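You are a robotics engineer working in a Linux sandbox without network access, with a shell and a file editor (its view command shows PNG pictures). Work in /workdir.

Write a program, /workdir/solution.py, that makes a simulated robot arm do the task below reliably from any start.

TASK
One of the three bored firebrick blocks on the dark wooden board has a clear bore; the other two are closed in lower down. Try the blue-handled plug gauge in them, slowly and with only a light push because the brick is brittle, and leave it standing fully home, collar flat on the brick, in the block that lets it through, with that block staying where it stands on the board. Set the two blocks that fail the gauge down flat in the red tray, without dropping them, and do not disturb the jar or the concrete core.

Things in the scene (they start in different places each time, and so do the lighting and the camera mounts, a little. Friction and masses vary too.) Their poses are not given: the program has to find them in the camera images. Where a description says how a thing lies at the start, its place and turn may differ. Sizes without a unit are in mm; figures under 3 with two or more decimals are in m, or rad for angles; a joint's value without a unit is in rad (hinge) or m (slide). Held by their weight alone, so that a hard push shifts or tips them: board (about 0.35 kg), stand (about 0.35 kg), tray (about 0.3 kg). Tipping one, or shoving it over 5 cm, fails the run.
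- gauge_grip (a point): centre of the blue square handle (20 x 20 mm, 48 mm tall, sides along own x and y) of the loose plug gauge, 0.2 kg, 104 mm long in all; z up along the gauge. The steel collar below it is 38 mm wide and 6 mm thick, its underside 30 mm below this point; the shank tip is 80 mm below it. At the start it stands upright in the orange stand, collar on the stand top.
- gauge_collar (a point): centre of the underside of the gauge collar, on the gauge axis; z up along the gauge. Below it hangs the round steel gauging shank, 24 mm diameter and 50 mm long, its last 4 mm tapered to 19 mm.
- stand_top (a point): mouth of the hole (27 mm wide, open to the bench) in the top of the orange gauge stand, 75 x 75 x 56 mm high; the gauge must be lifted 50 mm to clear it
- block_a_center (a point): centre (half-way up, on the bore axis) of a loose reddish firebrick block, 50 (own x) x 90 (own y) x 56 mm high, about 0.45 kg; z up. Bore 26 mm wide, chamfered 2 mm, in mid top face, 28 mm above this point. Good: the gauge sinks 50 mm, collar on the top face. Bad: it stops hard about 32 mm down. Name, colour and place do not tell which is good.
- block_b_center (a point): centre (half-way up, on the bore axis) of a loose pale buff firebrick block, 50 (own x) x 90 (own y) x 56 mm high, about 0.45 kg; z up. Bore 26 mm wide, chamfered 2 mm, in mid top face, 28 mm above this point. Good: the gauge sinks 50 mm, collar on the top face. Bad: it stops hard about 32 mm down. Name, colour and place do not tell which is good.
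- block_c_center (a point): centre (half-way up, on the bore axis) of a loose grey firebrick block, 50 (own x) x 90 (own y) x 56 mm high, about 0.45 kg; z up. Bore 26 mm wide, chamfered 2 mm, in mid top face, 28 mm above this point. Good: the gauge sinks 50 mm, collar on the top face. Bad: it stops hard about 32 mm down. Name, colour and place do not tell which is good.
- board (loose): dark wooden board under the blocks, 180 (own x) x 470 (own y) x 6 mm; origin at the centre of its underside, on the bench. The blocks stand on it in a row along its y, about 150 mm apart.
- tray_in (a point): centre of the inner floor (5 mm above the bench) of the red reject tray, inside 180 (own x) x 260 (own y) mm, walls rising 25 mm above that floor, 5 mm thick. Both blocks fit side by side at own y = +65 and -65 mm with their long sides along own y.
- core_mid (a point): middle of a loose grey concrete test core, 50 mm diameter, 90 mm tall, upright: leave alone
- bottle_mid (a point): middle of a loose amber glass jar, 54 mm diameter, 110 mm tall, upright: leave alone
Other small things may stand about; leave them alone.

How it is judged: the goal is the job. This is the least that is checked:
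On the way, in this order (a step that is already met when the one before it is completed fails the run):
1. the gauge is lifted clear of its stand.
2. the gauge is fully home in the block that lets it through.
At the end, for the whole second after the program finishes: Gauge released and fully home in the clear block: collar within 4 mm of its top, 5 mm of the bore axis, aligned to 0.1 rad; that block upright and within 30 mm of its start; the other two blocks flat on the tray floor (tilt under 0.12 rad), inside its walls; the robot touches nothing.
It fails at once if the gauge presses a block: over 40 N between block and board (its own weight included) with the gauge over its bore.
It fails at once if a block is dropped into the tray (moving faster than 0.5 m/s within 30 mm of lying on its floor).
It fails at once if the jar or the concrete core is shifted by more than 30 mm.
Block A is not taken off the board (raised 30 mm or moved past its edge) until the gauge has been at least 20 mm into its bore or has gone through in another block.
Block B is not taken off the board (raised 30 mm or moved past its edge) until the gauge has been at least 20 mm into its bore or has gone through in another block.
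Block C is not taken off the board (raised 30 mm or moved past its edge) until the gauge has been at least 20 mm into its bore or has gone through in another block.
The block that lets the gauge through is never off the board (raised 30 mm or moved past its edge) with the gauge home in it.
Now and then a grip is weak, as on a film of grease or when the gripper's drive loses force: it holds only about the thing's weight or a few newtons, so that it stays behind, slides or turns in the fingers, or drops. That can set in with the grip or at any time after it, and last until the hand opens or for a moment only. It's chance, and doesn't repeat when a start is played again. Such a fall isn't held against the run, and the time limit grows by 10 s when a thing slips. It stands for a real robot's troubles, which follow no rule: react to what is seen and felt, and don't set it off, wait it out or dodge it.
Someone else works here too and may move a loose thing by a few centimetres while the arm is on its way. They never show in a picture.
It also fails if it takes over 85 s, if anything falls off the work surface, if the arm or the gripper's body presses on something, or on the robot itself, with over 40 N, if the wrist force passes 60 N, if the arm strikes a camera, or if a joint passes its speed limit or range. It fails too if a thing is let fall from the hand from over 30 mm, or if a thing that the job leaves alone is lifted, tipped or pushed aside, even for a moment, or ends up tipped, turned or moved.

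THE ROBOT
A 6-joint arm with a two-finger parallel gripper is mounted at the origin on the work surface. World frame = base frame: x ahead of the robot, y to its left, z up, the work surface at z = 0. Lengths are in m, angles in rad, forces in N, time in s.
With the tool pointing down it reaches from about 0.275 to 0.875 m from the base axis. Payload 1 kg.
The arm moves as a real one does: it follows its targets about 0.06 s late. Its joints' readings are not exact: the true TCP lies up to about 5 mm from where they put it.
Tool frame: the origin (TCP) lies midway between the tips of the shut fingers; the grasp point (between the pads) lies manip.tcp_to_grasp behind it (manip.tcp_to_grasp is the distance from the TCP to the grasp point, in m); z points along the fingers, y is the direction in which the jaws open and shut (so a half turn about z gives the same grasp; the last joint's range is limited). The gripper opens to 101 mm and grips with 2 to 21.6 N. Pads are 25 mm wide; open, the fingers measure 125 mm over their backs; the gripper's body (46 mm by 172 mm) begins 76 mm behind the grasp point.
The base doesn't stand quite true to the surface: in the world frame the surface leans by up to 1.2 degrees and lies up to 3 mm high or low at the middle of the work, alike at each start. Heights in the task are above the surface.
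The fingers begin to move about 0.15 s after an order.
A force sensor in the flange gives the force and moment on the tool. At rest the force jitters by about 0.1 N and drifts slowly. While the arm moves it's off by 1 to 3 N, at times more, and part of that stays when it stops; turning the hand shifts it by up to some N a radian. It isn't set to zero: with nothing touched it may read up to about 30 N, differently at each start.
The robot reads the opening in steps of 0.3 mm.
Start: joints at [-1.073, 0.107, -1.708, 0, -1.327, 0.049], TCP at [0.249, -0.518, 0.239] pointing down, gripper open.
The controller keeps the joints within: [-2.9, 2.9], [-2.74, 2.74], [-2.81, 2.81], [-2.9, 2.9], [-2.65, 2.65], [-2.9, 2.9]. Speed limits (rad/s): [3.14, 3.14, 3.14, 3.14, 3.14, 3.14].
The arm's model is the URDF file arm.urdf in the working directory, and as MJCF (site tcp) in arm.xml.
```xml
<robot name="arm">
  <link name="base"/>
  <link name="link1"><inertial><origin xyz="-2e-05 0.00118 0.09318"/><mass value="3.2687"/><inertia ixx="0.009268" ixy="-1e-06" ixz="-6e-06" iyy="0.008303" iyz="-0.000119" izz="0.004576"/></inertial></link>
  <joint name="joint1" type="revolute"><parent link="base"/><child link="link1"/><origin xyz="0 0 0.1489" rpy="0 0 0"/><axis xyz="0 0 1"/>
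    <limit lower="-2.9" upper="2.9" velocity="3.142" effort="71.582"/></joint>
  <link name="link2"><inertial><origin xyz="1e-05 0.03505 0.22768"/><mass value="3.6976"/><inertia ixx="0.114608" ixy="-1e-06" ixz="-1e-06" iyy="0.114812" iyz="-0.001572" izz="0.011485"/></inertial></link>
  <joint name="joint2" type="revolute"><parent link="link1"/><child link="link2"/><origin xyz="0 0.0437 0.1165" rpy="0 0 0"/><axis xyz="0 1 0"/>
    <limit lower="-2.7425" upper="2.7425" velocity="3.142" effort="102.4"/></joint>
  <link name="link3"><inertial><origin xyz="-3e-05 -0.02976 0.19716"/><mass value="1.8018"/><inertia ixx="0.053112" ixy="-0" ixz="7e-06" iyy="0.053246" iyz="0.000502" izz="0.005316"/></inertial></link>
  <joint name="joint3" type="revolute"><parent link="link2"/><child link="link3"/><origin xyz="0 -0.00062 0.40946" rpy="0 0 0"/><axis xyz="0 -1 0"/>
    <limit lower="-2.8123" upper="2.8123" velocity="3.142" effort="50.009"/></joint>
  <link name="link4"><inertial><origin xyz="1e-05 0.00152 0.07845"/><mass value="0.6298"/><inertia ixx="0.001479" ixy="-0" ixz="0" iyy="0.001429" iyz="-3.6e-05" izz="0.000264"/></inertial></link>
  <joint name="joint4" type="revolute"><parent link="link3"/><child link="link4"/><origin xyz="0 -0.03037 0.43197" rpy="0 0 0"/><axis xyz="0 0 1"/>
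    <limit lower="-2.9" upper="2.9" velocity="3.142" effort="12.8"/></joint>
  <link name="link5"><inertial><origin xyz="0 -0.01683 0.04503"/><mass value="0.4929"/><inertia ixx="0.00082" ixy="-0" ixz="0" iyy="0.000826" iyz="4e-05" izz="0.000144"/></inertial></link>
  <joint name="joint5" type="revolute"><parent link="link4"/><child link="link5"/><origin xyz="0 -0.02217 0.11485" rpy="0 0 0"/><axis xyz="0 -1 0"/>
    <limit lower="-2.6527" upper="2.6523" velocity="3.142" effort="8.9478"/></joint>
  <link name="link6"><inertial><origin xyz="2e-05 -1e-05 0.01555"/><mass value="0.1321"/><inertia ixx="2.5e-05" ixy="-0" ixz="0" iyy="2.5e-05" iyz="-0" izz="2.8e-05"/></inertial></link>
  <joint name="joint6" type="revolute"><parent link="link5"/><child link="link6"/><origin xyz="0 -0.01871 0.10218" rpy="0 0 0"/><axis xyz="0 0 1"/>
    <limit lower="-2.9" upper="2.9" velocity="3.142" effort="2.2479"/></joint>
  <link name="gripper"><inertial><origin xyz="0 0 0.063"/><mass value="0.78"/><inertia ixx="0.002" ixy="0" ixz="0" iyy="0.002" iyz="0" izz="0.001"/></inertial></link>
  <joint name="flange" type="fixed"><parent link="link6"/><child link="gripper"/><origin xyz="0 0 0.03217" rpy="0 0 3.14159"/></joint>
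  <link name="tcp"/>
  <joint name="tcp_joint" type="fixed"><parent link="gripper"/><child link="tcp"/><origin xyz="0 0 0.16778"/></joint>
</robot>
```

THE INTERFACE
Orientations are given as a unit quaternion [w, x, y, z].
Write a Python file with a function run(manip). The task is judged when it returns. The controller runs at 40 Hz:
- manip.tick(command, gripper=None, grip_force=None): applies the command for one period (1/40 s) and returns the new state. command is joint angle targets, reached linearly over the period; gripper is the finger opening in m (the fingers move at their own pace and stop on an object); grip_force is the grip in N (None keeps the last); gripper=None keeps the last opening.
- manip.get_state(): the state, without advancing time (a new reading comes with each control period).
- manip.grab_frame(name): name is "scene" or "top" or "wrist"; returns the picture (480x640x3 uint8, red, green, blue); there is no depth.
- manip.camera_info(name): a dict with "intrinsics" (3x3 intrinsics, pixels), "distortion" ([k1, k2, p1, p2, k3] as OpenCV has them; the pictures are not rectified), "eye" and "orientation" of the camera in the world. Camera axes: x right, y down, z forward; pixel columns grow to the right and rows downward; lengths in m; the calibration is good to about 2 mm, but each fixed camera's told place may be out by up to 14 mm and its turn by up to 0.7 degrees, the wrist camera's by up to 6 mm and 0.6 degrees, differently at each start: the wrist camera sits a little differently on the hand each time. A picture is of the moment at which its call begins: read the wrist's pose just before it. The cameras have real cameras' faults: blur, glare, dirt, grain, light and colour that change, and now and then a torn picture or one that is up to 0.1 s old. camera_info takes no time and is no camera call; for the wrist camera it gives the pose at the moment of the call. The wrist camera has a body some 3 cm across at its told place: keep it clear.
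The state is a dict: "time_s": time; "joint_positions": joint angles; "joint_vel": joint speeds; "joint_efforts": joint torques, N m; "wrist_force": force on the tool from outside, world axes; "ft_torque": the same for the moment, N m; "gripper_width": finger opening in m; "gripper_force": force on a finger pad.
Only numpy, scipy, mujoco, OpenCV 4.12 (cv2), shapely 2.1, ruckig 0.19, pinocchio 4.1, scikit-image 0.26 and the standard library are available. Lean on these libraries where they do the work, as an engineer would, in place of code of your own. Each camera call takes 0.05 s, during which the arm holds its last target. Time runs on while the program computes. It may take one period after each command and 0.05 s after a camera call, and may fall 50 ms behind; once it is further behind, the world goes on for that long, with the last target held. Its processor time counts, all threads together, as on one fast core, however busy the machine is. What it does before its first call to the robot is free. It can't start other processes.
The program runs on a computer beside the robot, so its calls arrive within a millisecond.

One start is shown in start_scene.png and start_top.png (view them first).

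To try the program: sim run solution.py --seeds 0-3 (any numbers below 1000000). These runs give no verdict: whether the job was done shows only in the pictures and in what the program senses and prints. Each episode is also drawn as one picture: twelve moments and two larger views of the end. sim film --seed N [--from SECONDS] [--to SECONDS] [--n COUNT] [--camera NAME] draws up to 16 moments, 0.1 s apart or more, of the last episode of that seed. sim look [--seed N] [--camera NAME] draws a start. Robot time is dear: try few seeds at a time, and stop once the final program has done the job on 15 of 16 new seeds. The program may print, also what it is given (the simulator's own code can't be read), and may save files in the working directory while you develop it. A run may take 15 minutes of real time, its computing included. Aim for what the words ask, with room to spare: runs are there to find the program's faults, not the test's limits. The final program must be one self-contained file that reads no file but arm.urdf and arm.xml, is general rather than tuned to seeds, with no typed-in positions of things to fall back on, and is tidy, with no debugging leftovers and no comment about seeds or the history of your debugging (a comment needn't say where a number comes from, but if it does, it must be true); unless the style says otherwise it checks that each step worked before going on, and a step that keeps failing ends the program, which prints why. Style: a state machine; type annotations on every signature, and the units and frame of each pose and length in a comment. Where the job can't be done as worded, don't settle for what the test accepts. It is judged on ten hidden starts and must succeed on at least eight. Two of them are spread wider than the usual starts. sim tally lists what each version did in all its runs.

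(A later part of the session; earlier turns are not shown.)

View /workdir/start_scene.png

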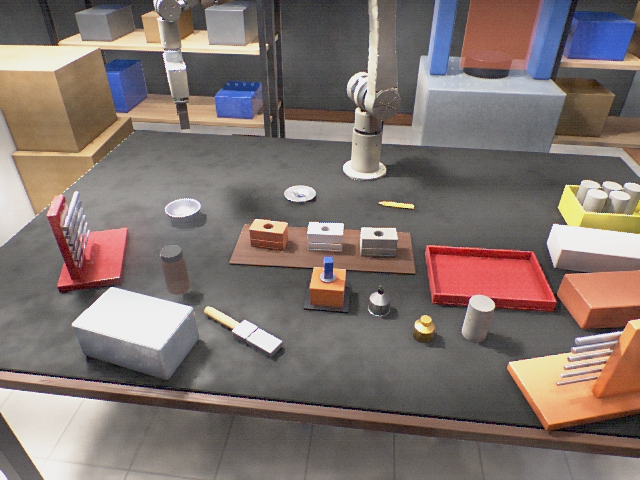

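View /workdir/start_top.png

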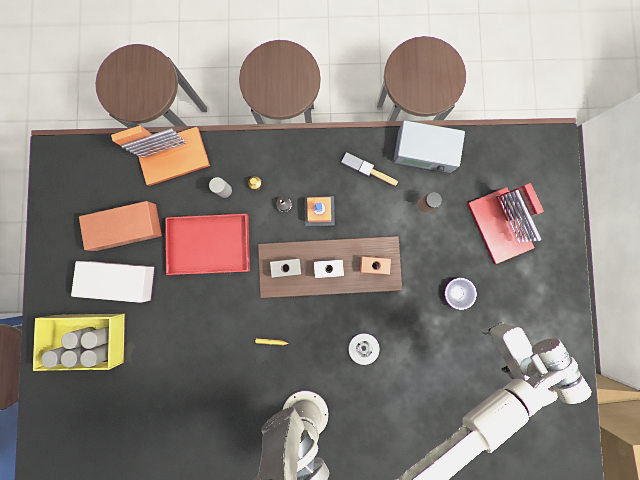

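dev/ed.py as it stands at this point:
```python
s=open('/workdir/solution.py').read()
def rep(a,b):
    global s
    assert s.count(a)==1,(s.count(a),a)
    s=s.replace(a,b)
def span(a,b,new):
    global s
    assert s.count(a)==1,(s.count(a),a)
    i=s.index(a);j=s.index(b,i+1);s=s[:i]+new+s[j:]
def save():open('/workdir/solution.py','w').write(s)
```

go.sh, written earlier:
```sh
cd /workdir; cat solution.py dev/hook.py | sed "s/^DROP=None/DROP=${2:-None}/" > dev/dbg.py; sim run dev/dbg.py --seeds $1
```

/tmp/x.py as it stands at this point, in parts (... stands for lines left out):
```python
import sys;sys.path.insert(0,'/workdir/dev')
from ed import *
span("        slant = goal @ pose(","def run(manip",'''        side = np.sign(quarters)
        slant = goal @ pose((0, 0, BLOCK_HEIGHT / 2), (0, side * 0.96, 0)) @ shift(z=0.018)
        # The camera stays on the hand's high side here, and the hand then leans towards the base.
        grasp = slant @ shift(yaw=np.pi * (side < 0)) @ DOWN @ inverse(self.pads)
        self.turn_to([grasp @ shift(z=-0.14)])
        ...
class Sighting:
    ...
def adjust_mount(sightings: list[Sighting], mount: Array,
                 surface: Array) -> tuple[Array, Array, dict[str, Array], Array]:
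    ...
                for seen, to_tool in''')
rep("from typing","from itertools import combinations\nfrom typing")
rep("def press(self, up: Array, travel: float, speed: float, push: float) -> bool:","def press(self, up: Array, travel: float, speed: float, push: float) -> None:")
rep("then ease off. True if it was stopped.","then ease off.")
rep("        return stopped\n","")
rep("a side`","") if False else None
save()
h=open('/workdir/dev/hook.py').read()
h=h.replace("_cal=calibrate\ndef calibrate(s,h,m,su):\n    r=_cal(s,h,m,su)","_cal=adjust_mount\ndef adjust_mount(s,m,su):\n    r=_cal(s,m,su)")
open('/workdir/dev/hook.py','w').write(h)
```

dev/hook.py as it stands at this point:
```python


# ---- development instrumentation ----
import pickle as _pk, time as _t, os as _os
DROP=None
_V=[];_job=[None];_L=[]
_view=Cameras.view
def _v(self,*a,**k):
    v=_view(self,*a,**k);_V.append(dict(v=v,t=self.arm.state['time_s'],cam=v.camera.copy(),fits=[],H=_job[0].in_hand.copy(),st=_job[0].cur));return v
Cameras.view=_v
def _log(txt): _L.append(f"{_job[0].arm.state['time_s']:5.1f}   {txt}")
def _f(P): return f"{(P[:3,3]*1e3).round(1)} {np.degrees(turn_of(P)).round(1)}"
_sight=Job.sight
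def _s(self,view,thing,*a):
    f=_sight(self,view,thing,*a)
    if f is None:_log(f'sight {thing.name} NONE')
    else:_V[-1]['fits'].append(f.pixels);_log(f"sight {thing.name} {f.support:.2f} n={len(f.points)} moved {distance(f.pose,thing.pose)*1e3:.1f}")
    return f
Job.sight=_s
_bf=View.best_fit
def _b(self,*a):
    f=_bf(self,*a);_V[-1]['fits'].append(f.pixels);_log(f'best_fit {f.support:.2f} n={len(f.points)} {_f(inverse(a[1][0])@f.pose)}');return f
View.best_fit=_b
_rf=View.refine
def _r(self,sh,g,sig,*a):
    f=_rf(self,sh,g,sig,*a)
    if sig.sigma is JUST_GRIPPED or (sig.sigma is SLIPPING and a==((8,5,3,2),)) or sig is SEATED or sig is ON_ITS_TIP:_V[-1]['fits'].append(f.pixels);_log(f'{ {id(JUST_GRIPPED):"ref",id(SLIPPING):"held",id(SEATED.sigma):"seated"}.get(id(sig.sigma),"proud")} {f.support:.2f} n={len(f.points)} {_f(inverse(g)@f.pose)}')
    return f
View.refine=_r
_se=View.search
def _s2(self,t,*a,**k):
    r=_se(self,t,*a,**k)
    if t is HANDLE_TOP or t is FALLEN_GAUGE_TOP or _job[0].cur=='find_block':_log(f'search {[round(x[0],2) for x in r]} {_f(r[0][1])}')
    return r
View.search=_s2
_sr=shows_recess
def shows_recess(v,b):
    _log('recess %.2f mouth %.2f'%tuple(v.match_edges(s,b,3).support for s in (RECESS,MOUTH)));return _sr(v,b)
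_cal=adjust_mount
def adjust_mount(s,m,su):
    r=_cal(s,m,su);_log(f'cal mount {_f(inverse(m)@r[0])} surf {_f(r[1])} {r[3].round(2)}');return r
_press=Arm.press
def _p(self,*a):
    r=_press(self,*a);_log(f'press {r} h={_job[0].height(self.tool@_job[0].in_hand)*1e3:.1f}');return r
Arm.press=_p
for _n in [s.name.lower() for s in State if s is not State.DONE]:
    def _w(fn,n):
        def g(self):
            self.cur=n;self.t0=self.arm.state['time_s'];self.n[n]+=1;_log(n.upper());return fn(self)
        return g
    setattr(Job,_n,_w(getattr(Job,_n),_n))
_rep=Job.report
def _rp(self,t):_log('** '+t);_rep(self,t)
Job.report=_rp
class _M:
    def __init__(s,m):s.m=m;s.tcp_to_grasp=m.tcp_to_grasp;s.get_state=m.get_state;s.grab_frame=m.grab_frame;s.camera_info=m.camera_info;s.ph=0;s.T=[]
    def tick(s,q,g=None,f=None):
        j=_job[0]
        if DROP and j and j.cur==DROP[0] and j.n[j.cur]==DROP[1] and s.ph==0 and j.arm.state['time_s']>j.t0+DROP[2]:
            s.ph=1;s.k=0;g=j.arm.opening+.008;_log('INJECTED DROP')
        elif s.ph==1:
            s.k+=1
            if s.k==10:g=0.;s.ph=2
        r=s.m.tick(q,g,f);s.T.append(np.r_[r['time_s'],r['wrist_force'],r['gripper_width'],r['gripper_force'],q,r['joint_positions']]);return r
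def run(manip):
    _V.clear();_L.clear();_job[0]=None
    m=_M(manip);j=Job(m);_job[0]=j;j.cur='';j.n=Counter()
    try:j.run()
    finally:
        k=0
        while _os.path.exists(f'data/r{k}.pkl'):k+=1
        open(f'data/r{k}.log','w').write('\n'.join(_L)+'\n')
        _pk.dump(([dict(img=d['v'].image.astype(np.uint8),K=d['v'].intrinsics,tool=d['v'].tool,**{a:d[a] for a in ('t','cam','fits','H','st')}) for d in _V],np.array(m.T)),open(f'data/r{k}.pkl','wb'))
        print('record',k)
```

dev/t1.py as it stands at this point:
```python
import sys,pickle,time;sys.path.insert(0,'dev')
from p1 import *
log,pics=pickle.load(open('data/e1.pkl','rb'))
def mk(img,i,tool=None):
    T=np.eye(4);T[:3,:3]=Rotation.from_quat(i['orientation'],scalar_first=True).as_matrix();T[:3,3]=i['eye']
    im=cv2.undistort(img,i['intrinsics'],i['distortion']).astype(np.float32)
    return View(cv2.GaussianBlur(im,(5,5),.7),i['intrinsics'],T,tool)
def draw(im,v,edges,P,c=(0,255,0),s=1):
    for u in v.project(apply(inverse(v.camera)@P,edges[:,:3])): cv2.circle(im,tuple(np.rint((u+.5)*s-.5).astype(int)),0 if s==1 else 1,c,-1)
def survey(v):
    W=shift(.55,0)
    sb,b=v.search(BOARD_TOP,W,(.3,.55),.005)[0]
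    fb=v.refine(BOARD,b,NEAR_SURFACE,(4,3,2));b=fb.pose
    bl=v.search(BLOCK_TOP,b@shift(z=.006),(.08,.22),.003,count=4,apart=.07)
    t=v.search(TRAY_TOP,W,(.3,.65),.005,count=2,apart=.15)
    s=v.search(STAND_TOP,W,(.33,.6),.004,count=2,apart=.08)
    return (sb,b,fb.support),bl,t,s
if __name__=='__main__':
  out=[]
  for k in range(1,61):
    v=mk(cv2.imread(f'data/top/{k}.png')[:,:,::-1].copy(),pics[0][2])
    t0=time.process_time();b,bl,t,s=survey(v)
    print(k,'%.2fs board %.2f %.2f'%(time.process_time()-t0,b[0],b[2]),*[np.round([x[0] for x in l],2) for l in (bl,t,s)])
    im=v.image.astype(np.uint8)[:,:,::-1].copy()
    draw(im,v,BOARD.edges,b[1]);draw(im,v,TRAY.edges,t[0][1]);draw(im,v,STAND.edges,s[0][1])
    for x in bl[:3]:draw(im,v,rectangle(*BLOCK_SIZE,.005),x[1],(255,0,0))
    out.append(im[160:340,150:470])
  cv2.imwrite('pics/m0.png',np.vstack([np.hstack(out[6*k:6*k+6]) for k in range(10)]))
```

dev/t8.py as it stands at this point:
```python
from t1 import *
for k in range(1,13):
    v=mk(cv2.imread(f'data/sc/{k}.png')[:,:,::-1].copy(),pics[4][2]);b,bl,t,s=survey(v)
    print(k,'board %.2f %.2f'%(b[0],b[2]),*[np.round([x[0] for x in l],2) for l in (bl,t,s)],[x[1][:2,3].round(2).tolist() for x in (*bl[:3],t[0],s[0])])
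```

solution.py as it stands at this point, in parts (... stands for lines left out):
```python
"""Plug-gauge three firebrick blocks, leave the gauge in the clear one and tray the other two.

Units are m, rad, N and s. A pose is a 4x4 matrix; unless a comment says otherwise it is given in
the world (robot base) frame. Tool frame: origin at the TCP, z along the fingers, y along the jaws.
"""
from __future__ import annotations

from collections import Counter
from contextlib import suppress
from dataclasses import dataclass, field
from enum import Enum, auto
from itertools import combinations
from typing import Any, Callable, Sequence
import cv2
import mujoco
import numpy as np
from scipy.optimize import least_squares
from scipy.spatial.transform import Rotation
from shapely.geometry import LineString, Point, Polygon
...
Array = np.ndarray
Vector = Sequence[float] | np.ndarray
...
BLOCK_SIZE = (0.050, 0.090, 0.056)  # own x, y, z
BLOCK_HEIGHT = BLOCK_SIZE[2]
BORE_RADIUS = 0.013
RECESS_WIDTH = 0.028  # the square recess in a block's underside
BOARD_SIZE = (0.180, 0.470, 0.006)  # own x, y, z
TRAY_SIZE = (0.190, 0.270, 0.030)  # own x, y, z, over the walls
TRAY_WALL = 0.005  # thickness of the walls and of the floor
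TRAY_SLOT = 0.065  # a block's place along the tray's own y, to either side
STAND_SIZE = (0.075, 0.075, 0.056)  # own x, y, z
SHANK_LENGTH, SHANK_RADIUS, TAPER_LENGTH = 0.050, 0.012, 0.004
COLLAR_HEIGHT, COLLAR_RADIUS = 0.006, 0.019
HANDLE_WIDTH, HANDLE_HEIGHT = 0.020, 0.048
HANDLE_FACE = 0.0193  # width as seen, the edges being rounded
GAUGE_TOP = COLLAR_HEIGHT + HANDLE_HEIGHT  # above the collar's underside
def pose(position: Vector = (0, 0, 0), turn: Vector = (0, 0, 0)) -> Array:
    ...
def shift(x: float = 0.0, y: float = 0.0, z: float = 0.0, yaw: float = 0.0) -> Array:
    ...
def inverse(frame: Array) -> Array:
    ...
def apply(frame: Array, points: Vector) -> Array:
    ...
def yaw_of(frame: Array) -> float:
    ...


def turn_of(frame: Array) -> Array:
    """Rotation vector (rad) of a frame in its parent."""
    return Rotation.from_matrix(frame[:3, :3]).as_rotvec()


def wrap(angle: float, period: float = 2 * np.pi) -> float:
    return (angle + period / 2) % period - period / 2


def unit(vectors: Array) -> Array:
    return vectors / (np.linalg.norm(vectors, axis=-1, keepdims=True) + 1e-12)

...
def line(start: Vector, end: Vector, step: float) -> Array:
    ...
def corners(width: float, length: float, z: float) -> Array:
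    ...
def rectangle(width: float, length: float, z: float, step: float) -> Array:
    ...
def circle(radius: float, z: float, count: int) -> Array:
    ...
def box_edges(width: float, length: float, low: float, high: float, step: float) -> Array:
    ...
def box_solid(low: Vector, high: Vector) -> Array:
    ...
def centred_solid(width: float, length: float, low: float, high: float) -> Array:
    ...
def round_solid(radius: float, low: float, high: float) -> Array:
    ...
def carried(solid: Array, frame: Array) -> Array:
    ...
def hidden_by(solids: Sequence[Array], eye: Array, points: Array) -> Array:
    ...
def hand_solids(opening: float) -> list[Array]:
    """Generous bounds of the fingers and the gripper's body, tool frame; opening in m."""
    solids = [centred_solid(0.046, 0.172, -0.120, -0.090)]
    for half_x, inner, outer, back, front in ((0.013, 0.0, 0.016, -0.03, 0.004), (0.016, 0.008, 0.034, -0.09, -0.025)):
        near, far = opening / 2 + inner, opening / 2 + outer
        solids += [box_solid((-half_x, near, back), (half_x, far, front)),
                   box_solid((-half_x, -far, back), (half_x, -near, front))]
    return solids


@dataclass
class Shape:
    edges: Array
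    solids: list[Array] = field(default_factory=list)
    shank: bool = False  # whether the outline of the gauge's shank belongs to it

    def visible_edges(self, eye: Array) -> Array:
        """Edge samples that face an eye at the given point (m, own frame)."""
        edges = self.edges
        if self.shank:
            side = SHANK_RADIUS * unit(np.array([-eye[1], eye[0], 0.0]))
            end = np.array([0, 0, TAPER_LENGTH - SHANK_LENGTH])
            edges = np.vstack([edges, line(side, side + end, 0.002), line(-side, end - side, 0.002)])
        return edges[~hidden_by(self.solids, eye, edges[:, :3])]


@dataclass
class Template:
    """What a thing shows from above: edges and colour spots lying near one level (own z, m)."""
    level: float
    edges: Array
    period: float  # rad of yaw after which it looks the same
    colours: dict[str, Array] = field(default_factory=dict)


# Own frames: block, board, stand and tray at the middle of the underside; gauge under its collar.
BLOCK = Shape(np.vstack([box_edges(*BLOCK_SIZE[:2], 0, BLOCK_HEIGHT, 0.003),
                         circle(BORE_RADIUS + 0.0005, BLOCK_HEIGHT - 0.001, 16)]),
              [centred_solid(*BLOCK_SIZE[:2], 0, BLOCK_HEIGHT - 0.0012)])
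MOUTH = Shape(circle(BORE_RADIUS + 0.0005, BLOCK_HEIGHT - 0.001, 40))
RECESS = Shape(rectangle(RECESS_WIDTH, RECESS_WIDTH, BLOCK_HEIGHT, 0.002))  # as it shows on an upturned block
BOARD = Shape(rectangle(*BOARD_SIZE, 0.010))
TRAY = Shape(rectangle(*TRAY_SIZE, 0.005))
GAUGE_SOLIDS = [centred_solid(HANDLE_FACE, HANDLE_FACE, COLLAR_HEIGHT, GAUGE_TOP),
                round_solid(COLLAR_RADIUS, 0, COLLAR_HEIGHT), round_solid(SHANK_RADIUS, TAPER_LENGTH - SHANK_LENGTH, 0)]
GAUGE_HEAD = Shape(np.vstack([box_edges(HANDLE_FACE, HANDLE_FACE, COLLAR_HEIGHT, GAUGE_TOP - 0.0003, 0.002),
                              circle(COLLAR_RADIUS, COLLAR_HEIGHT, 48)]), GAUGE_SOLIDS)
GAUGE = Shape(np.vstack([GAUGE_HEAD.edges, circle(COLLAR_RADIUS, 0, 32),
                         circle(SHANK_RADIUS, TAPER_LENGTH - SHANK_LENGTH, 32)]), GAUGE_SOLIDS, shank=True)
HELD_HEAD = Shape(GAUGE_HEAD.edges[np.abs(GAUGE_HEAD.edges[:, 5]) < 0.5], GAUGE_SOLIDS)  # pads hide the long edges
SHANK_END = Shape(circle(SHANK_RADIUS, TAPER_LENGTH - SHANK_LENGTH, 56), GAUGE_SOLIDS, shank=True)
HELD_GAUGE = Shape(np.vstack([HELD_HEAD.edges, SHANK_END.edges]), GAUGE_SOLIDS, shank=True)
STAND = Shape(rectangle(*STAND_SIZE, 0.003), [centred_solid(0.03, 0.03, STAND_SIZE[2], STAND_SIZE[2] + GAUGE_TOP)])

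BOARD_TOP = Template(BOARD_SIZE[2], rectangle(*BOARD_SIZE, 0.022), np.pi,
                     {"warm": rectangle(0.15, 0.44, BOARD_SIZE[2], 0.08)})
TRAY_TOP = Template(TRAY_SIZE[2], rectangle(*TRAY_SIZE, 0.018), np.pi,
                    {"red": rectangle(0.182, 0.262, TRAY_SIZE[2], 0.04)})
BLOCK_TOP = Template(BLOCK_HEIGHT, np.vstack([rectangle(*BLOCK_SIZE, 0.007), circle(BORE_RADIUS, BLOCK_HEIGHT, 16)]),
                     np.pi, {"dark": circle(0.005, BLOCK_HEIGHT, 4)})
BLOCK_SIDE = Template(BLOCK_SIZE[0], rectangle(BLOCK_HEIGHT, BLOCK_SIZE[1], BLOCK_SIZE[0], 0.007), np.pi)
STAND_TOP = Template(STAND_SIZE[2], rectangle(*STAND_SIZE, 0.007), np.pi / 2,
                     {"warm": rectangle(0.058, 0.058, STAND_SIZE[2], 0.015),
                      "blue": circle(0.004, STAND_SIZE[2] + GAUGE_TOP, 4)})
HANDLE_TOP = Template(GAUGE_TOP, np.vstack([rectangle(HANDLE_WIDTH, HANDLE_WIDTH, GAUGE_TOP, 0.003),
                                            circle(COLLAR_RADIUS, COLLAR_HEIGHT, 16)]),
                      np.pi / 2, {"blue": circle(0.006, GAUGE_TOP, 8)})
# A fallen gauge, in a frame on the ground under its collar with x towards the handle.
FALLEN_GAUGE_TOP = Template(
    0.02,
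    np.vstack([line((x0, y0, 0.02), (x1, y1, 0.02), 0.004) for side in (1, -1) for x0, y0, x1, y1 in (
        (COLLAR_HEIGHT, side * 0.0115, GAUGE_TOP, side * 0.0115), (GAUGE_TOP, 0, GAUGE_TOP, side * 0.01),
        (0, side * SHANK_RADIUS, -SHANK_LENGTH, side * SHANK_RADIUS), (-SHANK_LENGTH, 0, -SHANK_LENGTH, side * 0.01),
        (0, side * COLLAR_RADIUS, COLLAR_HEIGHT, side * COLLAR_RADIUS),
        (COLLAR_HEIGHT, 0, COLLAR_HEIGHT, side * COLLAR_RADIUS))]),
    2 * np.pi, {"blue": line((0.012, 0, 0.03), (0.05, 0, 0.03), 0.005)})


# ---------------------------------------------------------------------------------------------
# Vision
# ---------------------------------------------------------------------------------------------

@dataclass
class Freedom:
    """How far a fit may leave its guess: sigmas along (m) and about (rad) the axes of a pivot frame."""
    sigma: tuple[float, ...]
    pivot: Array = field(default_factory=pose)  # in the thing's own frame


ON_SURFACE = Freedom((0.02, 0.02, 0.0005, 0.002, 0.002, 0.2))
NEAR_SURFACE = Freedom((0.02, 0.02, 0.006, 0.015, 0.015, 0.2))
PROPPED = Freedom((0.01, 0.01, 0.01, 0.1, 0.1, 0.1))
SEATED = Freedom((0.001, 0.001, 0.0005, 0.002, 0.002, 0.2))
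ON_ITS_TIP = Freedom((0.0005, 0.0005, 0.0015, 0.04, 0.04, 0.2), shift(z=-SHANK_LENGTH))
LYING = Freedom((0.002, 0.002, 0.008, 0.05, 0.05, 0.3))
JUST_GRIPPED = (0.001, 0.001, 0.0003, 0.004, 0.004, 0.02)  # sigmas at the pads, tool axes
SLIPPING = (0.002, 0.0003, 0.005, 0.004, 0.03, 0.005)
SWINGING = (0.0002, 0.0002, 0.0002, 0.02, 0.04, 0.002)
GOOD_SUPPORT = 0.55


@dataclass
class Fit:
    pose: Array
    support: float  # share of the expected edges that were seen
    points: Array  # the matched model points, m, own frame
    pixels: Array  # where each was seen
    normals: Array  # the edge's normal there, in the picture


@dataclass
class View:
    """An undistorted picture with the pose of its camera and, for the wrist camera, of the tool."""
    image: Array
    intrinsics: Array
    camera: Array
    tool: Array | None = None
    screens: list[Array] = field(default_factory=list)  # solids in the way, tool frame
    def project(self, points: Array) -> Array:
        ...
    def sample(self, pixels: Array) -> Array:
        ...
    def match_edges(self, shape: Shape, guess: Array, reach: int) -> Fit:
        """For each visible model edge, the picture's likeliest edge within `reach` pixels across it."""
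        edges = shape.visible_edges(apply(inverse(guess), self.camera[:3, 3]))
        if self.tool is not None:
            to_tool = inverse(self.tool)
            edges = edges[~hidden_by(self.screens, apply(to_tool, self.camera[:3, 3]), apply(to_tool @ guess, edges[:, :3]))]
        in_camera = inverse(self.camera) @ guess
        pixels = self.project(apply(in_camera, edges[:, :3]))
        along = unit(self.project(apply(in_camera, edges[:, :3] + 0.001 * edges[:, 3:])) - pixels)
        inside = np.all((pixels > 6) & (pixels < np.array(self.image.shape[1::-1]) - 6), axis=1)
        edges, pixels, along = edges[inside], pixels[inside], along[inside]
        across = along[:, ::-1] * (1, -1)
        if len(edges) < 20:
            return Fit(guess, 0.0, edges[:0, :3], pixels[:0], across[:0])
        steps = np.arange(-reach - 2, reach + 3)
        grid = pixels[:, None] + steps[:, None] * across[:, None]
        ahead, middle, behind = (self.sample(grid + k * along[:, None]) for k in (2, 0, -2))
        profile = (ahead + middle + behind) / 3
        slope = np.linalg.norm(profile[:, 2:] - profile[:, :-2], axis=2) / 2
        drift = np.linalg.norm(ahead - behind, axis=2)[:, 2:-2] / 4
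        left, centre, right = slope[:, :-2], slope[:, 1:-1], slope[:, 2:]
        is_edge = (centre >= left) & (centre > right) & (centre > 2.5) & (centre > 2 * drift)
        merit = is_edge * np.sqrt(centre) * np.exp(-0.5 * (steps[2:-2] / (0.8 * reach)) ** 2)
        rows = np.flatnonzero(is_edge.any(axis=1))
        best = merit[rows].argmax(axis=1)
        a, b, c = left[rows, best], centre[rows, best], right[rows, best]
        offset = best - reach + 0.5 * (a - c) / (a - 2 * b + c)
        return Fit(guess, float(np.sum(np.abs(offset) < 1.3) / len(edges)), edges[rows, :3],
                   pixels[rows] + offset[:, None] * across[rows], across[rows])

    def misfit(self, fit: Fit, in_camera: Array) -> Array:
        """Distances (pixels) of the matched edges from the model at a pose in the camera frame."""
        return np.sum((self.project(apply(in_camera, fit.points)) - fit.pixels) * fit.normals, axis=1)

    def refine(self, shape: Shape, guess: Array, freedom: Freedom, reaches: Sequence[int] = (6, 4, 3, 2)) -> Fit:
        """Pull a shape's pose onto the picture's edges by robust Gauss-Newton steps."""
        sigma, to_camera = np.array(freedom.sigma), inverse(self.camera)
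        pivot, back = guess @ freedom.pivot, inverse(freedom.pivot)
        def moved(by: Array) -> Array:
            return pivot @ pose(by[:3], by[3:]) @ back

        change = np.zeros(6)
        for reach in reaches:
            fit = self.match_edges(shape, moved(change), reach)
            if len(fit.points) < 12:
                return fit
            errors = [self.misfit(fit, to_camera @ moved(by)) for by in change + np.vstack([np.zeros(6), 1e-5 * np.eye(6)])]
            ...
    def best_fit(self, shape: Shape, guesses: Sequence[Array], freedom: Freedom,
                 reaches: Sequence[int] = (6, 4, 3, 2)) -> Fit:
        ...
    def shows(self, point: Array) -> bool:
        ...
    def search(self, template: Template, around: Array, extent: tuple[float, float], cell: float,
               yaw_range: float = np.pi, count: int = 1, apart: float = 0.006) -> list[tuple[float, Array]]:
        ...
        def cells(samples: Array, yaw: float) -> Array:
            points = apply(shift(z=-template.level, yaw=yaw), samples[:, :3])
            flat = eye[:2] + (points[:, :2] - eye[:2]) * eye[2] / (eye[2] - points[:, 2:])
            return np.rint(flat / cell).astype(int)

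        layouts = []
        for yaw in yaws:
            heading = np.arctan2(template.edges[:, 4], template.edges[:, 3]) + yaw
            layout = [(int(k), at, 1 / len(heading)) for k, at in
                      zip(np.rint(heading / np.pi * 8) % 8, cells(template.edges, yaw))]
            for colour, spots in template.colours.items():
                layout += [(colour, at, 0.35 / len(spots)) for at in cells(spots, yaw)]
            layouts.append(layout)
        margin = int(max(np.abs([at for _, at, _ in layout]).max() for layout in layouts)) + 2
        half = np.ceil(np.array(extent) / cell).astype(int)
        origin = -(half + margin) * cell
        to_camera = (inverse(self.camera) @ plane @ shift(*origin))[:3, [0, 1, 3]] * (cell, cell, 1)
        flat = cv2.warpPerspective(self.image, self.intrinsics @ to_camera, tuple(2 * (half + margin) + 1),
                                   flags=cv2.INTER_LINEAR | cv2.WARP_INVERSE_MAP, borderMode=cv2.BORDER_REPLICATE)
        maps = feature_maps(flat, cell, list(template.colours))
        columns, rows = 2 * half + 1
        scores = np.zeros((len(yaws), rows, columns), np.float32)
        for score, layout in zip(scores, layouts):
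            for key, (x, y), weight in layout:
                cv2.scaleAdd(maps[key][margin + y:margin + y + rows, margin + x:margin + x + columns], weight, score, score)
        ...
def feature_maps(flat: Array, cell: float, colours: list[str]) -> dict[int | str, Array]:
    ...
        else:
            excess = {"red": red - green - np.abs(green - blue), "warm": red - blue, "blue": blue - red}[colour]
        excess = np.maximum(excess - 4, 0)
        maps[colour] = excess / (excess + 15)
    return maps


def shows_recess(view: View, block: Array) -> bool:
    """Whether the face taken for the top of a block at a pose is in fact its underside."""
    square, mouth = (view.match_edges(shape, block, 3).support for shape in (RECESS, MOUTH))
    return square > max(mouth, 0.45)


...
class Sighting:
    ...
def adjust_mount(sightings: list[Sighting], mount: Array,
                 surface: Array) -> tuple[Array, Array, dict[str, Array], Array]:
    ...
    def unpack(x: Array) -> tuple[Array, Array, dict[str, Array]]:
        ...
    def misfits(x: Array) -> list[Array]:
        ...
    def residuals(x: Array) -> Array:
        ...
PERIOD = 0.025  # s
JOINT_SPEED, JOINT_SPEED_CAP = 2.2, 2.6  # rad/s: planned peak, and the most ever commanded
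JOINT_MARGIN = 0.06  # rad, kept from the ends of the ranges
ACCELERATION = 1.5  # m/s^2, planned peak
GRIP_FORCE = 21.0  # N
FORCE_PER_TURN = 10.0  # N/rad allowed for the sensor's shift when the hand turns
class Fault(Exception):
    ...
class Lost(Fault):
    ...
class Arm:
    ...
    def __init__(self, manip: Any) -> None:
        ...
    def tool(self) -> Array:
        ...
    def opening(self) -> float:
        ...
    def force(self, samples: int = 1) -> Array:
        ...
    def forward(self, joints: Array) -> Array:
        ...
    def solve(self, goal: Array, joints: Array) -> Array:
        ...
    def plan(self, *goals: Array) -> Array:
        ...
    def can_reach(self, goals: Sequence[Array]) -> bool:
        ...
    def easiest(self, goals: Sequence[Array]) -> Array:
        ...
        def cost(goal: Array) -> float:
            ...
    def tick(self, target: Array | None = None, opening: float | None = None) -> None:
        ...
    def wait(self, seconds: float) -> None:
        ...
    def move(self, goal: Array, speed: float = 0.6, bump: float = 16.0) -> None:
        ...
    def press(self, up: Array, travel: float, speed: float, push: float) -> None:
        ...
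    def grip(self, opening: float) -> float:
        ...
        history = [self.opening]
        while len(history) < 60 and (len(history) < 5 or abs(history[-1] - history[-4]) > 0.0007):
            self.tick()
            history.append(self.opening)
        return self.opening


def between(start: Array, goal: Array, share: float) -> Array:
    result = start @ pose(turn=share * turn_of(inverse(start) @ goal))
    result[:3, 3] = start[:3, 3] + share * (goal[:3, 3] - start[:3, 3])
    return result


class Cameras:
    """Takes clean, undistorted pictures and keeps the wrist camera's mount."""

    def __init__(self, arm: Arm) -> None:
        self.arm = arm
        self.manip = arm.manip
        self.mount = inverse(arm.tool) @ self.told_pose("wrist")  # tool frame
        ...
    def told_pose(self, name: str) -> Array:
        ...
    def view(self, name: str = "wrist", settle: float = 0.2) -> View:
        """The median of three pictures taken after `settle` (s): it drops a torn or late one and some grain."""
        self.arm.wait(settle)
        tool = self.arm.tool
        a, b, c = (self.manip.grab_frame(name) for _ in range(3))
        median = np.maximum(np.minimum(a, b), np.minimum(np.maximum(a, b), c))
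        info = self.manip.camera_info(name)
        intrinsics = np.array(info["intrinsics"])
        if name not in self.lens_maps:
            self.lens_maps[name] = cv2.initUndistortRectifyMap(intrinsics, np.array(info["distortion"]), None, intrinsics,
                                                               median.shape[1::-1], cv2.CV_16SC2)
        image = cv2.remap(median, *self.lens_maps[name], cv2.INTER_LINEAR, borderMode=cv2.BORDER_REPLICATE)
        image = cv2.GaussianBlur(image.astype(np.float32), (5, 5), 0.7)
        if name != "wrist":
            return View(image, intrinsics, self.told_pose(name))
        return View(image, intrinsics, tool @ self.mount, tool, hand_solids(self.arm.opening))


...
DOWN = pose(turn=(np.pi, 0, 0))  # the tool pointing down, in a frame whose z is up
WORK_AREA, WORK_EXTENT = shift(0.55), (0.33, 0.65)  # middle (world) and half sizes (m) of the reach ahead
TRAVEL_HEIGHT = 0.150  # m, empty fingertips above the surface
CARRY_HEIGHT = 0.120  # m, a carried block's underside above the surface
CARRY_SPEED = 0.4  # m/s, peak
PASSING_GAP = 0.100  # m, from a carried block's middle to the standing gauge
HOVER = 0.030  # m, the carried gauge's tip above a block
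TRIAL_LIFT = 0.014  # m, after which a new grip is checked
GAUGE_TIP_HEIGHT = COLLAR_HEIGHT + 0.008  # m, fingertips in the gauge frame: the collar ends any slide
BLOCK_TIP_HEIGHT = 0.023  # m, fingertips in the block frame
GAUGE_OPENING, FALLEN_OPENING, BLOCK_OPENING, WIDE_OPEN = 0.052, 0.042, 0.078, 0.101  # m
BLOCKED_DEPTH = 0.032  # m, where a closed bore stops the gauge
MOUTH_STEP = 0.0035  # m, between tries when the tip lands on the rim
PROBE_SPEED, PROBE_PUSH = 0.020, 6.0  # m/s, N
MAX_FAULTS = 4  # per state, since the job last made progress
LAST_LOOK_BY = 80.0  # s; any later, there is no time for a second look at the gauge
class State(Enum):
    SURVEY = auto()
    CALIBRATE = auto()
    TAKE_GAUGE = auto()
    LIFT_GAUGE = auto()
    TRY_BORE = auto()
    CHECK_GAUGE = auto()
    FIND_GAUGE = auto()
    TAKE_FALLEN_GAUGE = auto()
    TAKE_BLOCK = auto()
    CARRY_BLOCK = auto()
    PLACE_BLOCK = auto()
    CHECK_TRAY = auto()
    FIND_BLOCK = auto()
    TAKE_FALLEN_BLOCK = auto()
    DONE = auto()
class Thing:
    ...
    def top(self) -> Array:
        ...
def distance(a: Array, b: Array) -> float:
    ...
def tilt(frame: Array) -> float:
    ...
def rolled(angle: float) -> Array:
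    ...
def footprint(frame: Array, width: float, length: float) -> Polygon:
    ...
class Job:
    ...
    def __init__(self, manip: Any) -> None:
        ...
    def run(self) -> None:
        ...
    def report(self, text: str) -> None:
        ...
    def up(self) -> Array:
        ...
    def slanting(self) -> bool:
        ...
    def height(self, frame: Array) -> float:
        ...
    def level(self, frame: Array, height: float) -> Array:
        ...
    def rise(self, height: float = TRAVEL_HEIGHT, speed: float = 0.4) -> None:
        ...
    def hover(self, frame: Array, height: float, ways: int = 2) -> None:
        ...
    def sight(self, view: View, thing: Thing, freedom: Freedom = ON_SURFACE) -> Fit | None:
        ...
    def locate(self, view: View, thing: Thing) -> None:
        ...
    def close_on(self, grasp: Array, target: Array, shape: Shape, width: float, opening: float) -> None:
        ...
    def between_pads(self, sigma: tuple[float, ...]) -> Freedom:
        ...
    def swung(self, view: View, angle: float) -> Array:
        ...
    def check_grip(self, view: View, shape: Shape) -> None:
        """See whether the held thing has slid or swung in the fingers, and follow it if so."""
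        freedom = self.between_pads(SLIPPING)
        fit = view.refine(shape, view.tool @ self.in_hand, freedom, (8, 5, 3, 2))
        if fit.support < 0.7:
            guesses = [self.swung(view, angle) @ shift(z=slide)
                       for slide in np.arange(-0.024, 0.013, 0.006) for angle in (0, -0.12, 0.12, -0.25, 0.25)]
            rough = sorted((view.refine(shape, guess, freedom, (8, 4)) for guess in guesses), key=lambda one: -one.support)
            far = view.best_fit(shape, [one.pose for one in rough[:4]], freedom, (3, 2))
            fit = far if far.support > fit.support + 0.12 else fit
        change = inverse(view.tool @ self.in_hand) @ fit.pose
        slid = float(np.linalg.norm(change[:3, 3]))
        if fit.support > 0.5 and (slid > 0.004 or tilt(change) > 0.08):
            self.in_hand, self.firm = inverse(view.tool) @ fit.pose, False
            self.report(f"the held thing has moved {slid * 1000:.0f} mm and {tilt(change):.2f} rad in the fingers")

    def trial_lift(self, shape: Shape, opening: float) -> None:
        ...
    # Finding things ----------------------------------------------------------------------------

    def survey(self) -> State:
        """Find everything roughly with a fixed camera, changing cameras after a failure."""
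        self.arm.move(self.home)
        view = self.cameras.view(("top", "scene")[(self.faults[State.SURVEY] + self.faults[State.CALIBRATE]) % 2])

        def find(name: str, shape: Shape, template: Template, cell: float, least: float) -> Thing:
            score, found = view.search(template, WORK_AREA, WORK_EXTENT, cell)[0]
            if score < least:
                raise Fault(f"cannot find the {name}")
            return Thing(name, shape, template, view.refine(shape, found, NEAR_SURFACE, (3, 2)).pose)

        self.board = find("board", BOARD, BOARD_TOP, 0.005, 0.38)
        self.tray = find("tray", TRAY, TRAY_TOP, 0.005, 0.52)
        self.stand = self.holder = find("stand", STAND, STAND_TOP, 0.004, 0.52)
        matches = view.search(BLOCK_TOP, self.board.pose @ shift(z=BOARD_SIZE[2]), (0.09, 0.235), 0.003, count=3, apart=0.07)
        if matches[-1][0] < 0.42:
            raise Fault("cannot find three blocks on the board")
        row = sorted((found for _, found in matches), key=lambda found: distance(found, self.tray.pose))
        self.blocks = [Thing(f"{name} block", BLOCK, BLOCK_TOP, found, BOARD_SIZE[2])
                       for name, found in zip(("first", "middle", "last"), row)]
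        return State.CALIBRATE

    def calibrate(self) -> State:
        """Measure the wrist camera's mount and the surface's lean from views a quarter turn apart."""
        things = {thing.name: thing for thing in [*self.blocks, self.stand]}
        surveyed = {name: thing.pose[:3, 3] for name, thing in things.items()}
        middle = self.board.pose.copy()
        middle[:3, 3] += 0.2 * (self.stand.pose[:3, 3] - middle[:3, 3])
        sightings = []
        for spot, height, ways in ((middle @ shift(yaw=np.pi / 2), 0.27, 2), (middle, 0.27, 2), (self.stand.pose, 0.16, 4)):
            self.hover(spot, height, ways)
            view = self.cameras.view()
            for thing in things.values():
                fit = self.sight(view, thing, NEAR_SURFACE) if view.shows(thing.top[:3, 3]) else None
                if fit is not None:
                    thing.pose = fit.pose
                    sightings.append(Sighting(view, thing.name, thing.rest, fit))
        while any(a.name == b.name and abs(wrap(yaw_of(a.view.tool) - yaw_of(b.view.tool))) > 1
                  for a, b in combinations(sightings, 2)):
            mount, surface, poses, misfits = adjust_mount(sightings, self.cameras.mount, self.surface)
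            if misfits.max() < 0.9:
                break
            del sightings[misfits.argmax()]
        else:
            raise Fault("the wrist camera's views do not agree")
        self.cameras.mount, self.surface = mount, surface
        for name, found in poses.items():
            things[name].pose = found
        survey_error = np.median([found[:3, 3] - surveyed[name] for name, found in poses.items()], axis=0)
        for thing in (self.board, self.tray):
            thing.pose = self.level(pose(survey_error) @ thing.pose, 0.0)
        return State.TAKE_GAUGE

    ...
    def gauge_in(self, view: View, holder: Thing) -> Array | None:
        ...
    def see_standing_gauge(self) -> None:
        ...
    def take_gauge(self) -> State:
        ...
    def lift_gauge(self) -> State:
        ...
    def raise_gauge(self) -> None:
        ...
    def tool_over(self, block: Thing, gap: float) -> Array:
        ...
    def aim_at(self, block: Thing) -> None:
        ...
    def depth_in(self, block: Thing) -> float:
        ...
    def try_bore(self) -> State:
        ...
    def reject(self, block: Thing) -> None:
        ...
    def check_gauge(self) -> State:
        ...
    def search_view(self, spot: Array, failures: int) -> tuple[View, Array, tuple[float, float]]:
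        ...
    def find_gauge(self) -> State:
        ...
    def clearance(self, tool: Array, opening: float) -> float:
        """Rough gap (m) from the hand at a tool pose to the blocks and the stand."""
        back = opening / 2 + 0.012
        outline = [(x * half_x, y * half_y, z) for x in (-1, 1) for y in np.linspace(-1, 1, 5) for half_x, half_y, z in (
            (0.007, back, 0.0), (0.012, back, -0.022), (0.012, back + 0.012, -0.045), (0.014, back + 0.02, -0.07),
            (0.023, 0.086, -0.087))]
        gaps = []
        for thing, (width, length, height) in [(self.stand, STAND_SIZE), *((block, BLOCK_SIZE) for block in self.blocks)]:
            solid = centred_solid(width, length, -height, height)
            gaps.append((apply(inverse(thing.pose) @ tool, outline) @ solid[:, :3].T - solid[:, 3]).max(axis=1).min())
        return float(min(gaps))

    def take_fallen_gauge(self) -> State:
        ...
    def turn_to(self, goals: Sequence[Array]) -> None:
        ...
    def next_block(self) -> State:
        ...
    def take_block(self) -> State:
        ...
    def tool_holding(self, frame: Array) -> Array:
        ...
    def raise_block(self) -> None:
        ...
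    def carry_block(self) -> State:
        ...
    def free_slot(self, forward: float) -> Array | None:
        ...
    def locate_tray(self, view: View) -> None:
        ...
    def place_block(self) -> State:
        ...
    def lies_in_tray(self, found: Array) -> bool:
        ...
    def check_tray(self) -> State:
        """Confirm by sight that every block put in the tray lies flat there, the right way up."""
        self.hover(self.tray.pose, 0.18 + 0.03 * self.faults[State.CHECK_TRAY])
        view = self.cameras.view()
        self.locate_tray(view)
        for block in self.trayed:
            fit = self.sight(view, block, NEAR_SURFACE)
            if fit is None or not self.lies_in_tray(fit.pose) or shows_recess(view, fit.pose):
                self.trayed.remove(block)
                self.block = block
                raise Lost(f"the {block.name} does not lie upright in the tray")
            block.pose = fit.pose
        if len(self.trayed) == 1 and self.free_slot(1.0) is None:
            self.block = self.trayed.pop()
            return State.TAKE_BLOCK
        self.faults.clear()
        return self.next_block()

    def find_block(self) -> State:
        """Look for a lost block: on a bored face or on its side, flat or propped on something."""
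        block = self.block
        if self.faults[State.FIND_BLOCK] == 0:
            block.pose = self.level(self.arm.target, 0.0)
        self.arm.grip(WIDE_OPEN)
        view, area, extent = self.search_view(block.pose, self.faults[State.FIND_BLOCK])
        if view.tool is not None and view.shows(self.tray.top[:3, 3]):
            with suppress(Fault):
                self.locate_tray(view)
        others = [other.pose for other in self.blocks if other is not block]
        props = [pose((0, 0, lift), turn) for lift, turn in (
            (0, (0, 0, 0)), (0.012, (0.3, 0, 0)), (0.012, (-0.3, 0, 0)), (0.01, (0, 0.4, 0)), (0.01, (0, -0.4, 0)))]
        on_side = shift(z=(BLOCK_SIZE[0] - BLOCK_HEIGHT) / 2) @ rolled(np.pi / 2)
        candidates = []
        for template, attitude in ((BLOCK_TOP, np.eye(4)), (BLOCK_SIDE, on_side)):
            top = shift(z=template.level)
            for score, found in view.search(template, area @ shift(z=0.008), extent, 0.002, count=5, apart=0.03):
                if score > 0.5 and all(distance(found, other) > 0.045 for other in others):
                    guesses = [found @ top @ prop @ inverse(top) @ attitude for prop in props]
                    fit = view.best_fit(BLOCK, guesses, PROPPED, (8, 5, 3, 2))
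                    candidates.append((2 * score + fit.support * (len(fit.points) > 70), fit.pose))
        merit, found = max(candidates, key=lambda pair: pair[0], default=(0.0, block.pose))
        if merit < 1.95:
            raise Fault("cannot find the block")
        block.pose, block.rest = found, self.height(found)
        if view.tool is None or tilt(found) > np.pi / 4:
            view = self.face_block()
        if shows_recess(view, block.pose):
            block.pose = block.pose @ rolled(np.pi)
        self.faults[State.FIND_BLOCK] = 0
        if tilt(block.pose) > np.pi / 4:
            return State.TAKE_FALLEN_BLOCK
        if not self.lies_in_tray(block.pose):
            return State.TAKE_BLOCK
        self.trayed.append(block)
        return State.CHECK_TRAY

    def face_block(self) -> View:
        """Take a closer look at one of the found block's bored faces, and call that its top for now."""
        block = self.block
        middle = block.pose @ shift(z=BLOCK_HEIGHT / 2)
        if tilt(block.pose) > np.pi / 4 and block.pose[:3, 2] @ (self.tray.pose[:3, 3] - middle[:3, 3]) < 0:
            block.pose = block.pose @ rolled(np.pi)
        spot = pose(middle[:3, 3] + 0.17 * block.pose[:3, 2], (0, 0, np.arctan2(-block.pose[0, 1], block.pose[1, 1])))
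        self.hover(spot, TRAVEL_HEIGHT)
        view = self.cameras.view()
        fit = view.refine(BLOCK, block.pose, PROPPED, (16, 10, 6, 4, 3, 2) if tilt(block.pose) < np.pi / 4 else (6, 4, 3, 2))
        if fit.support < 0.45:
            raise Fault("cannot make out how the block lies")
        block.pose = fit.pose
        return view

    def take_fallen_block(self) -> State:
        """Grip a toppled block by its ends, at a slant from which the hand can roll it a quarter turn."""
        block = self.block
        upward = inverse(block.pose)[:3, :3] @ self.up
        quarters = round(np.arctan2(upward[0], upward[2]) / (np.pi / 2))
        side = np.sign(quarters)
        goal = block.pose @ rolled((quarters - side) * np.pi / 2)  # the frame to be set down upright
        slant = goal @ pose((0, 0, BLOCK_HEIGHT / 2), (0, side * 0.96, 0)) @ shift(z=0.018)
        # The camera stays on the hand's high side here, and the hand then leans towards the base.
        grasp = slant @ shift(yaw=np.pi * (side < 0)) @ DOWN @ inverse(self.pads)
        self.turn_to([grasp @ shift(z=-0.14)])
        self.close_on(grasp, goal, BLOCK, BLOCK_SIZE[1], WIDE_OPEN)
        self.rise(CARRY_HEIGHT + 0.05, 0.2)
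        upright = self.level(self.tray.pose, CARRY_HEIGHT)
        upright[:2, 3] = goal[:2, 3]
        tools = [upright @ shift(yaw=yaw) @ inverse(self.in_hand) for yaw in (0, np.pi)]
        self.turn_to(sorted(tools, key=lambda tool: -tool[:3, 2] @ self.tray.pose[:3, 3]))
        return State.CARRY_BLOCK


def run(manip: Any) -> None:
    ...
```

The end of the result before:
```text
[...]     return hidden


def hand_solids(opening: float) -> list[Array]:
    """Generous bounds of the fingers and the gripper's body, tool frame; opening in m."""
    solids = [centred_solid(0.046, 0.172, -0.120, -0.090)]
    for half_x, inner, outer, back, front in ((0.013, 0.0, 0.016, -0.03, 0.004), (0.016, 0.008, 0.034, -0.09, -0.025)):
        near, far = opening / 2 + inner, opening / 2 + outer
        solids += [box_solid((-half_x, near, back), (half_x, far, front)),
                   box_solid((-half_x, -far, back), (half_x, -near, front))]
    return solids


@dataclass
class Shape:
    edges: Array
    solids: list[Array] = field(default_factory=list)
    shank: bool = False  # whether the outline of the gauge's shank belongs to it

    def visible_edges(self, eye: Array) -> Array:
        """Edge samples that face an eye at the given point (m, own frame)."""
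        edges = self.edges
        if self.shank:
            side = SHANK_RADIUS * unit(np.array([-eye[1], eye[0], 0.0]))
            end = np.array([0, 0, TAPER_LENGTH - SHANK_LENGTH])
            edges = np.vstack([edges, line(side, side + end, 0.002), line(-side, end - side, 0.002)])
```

```bash
cd /workdir; cat > /tmp/x.py <<'E'
import sys;sys.path.insert(0,'/workdir/dev')
from ed import *
rep('''        self.turn_to([grasp @ shift(z=-0.14)])
        self.close_on(grasp, goal,''','''        self.turn_to([grasp @ shift(z=-0.14), grasp @ shift(z=-0.14, yaw=np.pi)])
        self.close_on(self.arm.target @ shift(z=0.14), goal,''')
rep("# The camera stays on the hand's high side here, and the hand then leans towards the base.","# If the wrist allows, the camera is on the hand's high side here and the hand then leans towards the base.")
rep('''        for template, attitude in ((BLOCK_TOP, np.eye(4)), (BLOCK_SIDE, on_side)):''','''        # A bored face also matches the plain outline of a side, so a match with a bore gets a bonus.
        for template, attitude, bonus in ((BLOCK_TOP, np.eye(4), 0.3), (BLOCK_SIDE, on_side, 0.0)):''')
rep("if score > 0.5 and all(","if score > 0.56 and all(")
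rep("(2 * score + fit.support * (len(fit.points) > 70), fit.pose)","(2 * score + bonus + fit.support * (len(fit.points) > 70), fit.pose)")
span("def shows_recess(","@dataclass\nclass Sighting",'''def face_seen(view: View, block: Array) -> Shape | None:
    """What the face taken for the top of a block at a pose shows: MOUTH, RECESS or neither."""
    square, mouth = (view.match_edges(shape, block, 3).support for shape in (RECESS, MOUTH))
    if square > max(mouth, 0.45):
        return RECESS
    return MOUTH if mouth > 0.2 else None


''')
rep("or shows_recess(view, fit.pose):","or face_seen(view, fit.pose) is not MOUTH:")
rep("if shows_recess(view, block.pose):","if face_seen(view, block.pose) is RECESS:")
span("        def find(name: str","        row = sorted(",'''        def find(name: str, shape: Shape, template: Template, cell: float) -> Thing:
            score, found = view.search(template, WORK_AREA, WORK_EXTENT, cell)[0]
            if score < 0.52:
                raise Fault(f"cannot find the {name}")
            return Thing(name, shape, template, view.refine(shape, found, NEAR_SURFACE, (3, 2)).pose)

        def blocks_on(board: Array) -> list[tuple[float, Array]]:
            return view.search(BLOCK_TOP, board @ shift(z=BOARD_SIZE[2]), (0.09, 0.235), 0.003, count=3, apart=0.07)

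        self.tray = find("tray", TRAY, TRAY_TOP, 0.005)
        self.stand = self.holder = find("stand", STAND, STAND_TOP, 0.004)
        boards = view.search(BOARD_TOP, WORK_AREA, WORK_EXTENT, 0.005, count=5, apart=0.08)
        _, board, matches = max(((score, found, blocks_on(found)) for score, found in boards),
                                key=lambda option: option[0] + 2 * option[2][-1][0])
        if matches[-1][0] < 0.45:
            raise Fault("cannot find a board with three blocks on it")
        self.board = Thing("board", BOARD, BOARD_TOP, view.refine(BOARD, board, NEAR_SURFACE, (3, 2)).pose)
''')
rep("            edges = edges[~hidden_by(self.screens, apply(to_tool, self.camera[:3, 3]), apply(to_tool @ guess, edges[:, :3]))]",
"            eye = apply(to_tool, self.camera[:3, 3])\n            edges = edges[~hidden_by(self.screens, eye, apply(to_tool @ guess, edges[:, :3]))]")
rep("            errors = [self.misfit(fit, to_camera @ moved(by)) for by in change + np.vstack([np.zeros(6), 1e-5 * np.eye(6)])]",
"            probes = change + np.vstack([np.zeros(6), 1e-5 * np.eye(6)])\n            errors = [self.misfit(fit, to_camera @ moved(by)) for by in probes]")
rep("                cv2.scaleAdd(maps[key][margin + y:margin + y + rows, margin + x:margin + x + columns], weight, score, score)",
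"                window = maps[key][margin + y:margin + y + rows, margin + x:margin + x + columns]\n                cv2.scaleAdd(window, weight, score, score)")
span("            self.lens_maps[name] = cv2.init","        image = cv2.remap(median",'''            self.lens_maps[name] = cv2.initUndistortRectifyMap(
                intrinsics, np.array(info["distortion"]), None, intrinsics, median.shape[1::-1], cv2.CV_16SC2)
''')
rep("            rough = sorted((view.refine(shape, guess, freedom, (8, 4)) for guess in guesses), key=lambda one: -one.support)",
"            rough = [view.refine(shape, guess, freedom, (8, 4)) for guess in guesses]\n            rough.sort(key=lambda one: -one.support)")
rep("        for spot, height, ways in ((middle @ shift(yaw=np.pi / 2), 0.27, 2), (middle, 0.27, 2), (self.stand.pose, 0.16, 4)):",
"        stops = ((middle @ shift(yaw=np.pi / 2), 0.27, 2), (middle, 0.27, 2), (self.stand.pose, 0.16, 4))\n        for spot, height, ways in stops:")
span("        outline = [(x * half_x","            solid = centred_solid(width, length, -height",'''        sections = ((0.007, back, 0.0), (0.012, back, -0.022), (0.012, back + 0.012, -0.045),
                    (0.014, back + 0.02, -0.07), (0.023, 0.086, -0.087))  # m, tool frame: half x, half y, z
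        outline = [(x * half_x, y * half_y, z)
                   for x in (-1, 1) for y in np.linspace(-1, 1, 5) for half_x, half_y, z in sections]
        gaps = []
        for thing in [self.stand, *self.blocks]:
            width, length, height = STAND_SIZE if thing is self.stand else BLOCK_SIZE
''')
rep("        fit = view.refine(BLOCK, block.pose, PROPPED, (16, 10, 6, 4, 3, 2) if tilt(block.pose) < np.pi / 4 else (6, 4, 3, 2))",
"        reaches = (16, 10, 6, 4, 3, 2) if tilt(block.pose) < np.pi / 4 else (6, 4, 3, 2)\n        fit = view.refine(BLOCK, block.pose, PROPPED, reaches)")
rep('''def wrap(angle: float, period: float = 2 * np.pi) -> float:
    return (angle + period / 2) % period - period / 2''','''def wrap(angle: float) -> float:
    return (angle + np.pi) % (2 * np.pi) - np.pi''')
rep('''def between(start: Array, goal: Array, share: float) -> Array:
    result = start @ pose(turn=share * turn_of(inverse(start) @ goal))
    result[:3, 3] = start[:3, 3] + share * (goal[:3, 3] - start[:3, 3])
    return result


''','')
rep("def wrap(",'''def between(start: Array, goal: Array, share: float) -> Array:
    """The pose a share of the way from one pose to another, all in the same frame."""
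    result = start @ pose(turn=share * turn_of(inverse(start) @ goal))
    result[:3, 3] = start[:3, 3] + share * (goal[:3, 3] - start[:3, 3])
    return result


def wrap(''')
rep('''Units are m, rad, N and s. A pose is a 4x4 matrix; unless a comment says otherwise it is given in
the world (robot base) frame.''','''A fixed camera finds the things roughly. The wrist camera then calibrates its own mount and
measures each thing, and each grip, by fitting edge models. Bores and the tray floor are felt for.

Units are m, rad, N and s. A pose is a 4x4 matrix; unless a comment says otherwise it is given in
the world (robot base) frame.''')
rep('''class Fit:
    pose: Array
''','''class Fit:
    pose: Array  # the thing's own frame in the world
''')
rep('''    camera: Array
    tool: Array | None = None
''','''    camera: Array  # world pose; x right, y down, z forward
    tool: Array | None = None  # world pose
''')
save()
h=open('/workdir/dev/hook.py').read()
h=h.replace("_sr=shows_recess\ndef shows_recess","_sr=face_seen\ndef face_seen")
open('/workdir/dev/hook.py','w').write(h)
E
python3 /tmp/x.py; awk 'length>120{print FNR": "$0}' solution.py
cat > dev/t9.py <<'E'
import sys,pickle;sys.path.insert(0,'.')
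from solution import *
import types
log,pics=pickle.load(open('data/e1.pkl','rb'))
def survey(f,i):
    T=pose(i['eye'],Rotation.from_quat(i['orientation'],scalar_first=True).as_rotvec())
    im=cv2.undistort(cv2.imread(f)[:,:,::-1].copy(),i['intrinsics'],i['distortion']).astype(np.float32)
    v=View(cv2.GaussianBlur(im,(5,5),.7),i['intrinsics'],T)
    j=Job.__new__(Job);j.faults=Counter();j.home=0
    j.arm=types.SimpleNamespace(move=lambda p:0);j.cameras=types.SimpleNamespace(view=lambda n:v)
    try:j.survey()
    except Fault as e:return str(e)
    return j
bad=0
for k in range(1,61):
    j=survey(f'data/top/{k}.png',pics[0][2])
    if isinstance(j,str) or distance(j.board.pose,j.blocks[1].pose)>.06:bad+=1;print('top',k,j)
    if k<=12:
        s=survey(f'data/sc/{k}.png',pics[4][2])
        print(k,s if isinstance(s,str) else [round(distance(a.pose,b.pose)*1e3) for a,b in zip([j.board,j.tray,j.stand,*j.blocks],[s.board,s.tray,s.stand,*s.blocks])])
print('top bad',bad)
E
python3 dev/t9.py; sh dev/go.sh 11 "('place_block',1,0.45)"
```

```text
1 [25, 29, 35, 31, 36, 37]
2 cannot find a board with three blocks on it
3 [39, 38, 45, 27, 30, 33]
4 cannot find a board with three blocks on it
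5 [305, 14, 14, 313, 306, 308]
6 [46, 30, 94, 44, 48, 48]
7 [30, 34, 64, 24, 31, 44]
8 cannot find a board with three blocks on it
9 [32, 37, 79, 40, 35, 34]
10 [48, 58, 35, 46, 42, 40]
11 [52, 28, 34, 35, 33, 35]
12 [37, 27, 26, 42, 38, 38]
top bad 0
seed 11: ran (67.23 s, 1.1 s of it while the program computed)
  peaks (forces smoothed over 0.04 s; joint_speed as a share of its limit): {'wrist_N': 8.06, 'joint_speed': 0.69}
  printed:
      0.3 s  SURVEY: cannot find a board with three blocks on it
     15.7 s  the gauge stops 33 mm down in the first block
     23.0 s  the gauge stops 51 mm down in the middle block
     31.0 s  PLACE_BLOCK: the thing slipped out of the fingers
     65.7 s  done: the gauge is home and both closed blocks are in the tray
    record 19
seed 11 drawn, picture: /workdir/pics/film_23_11.png
1 run
```

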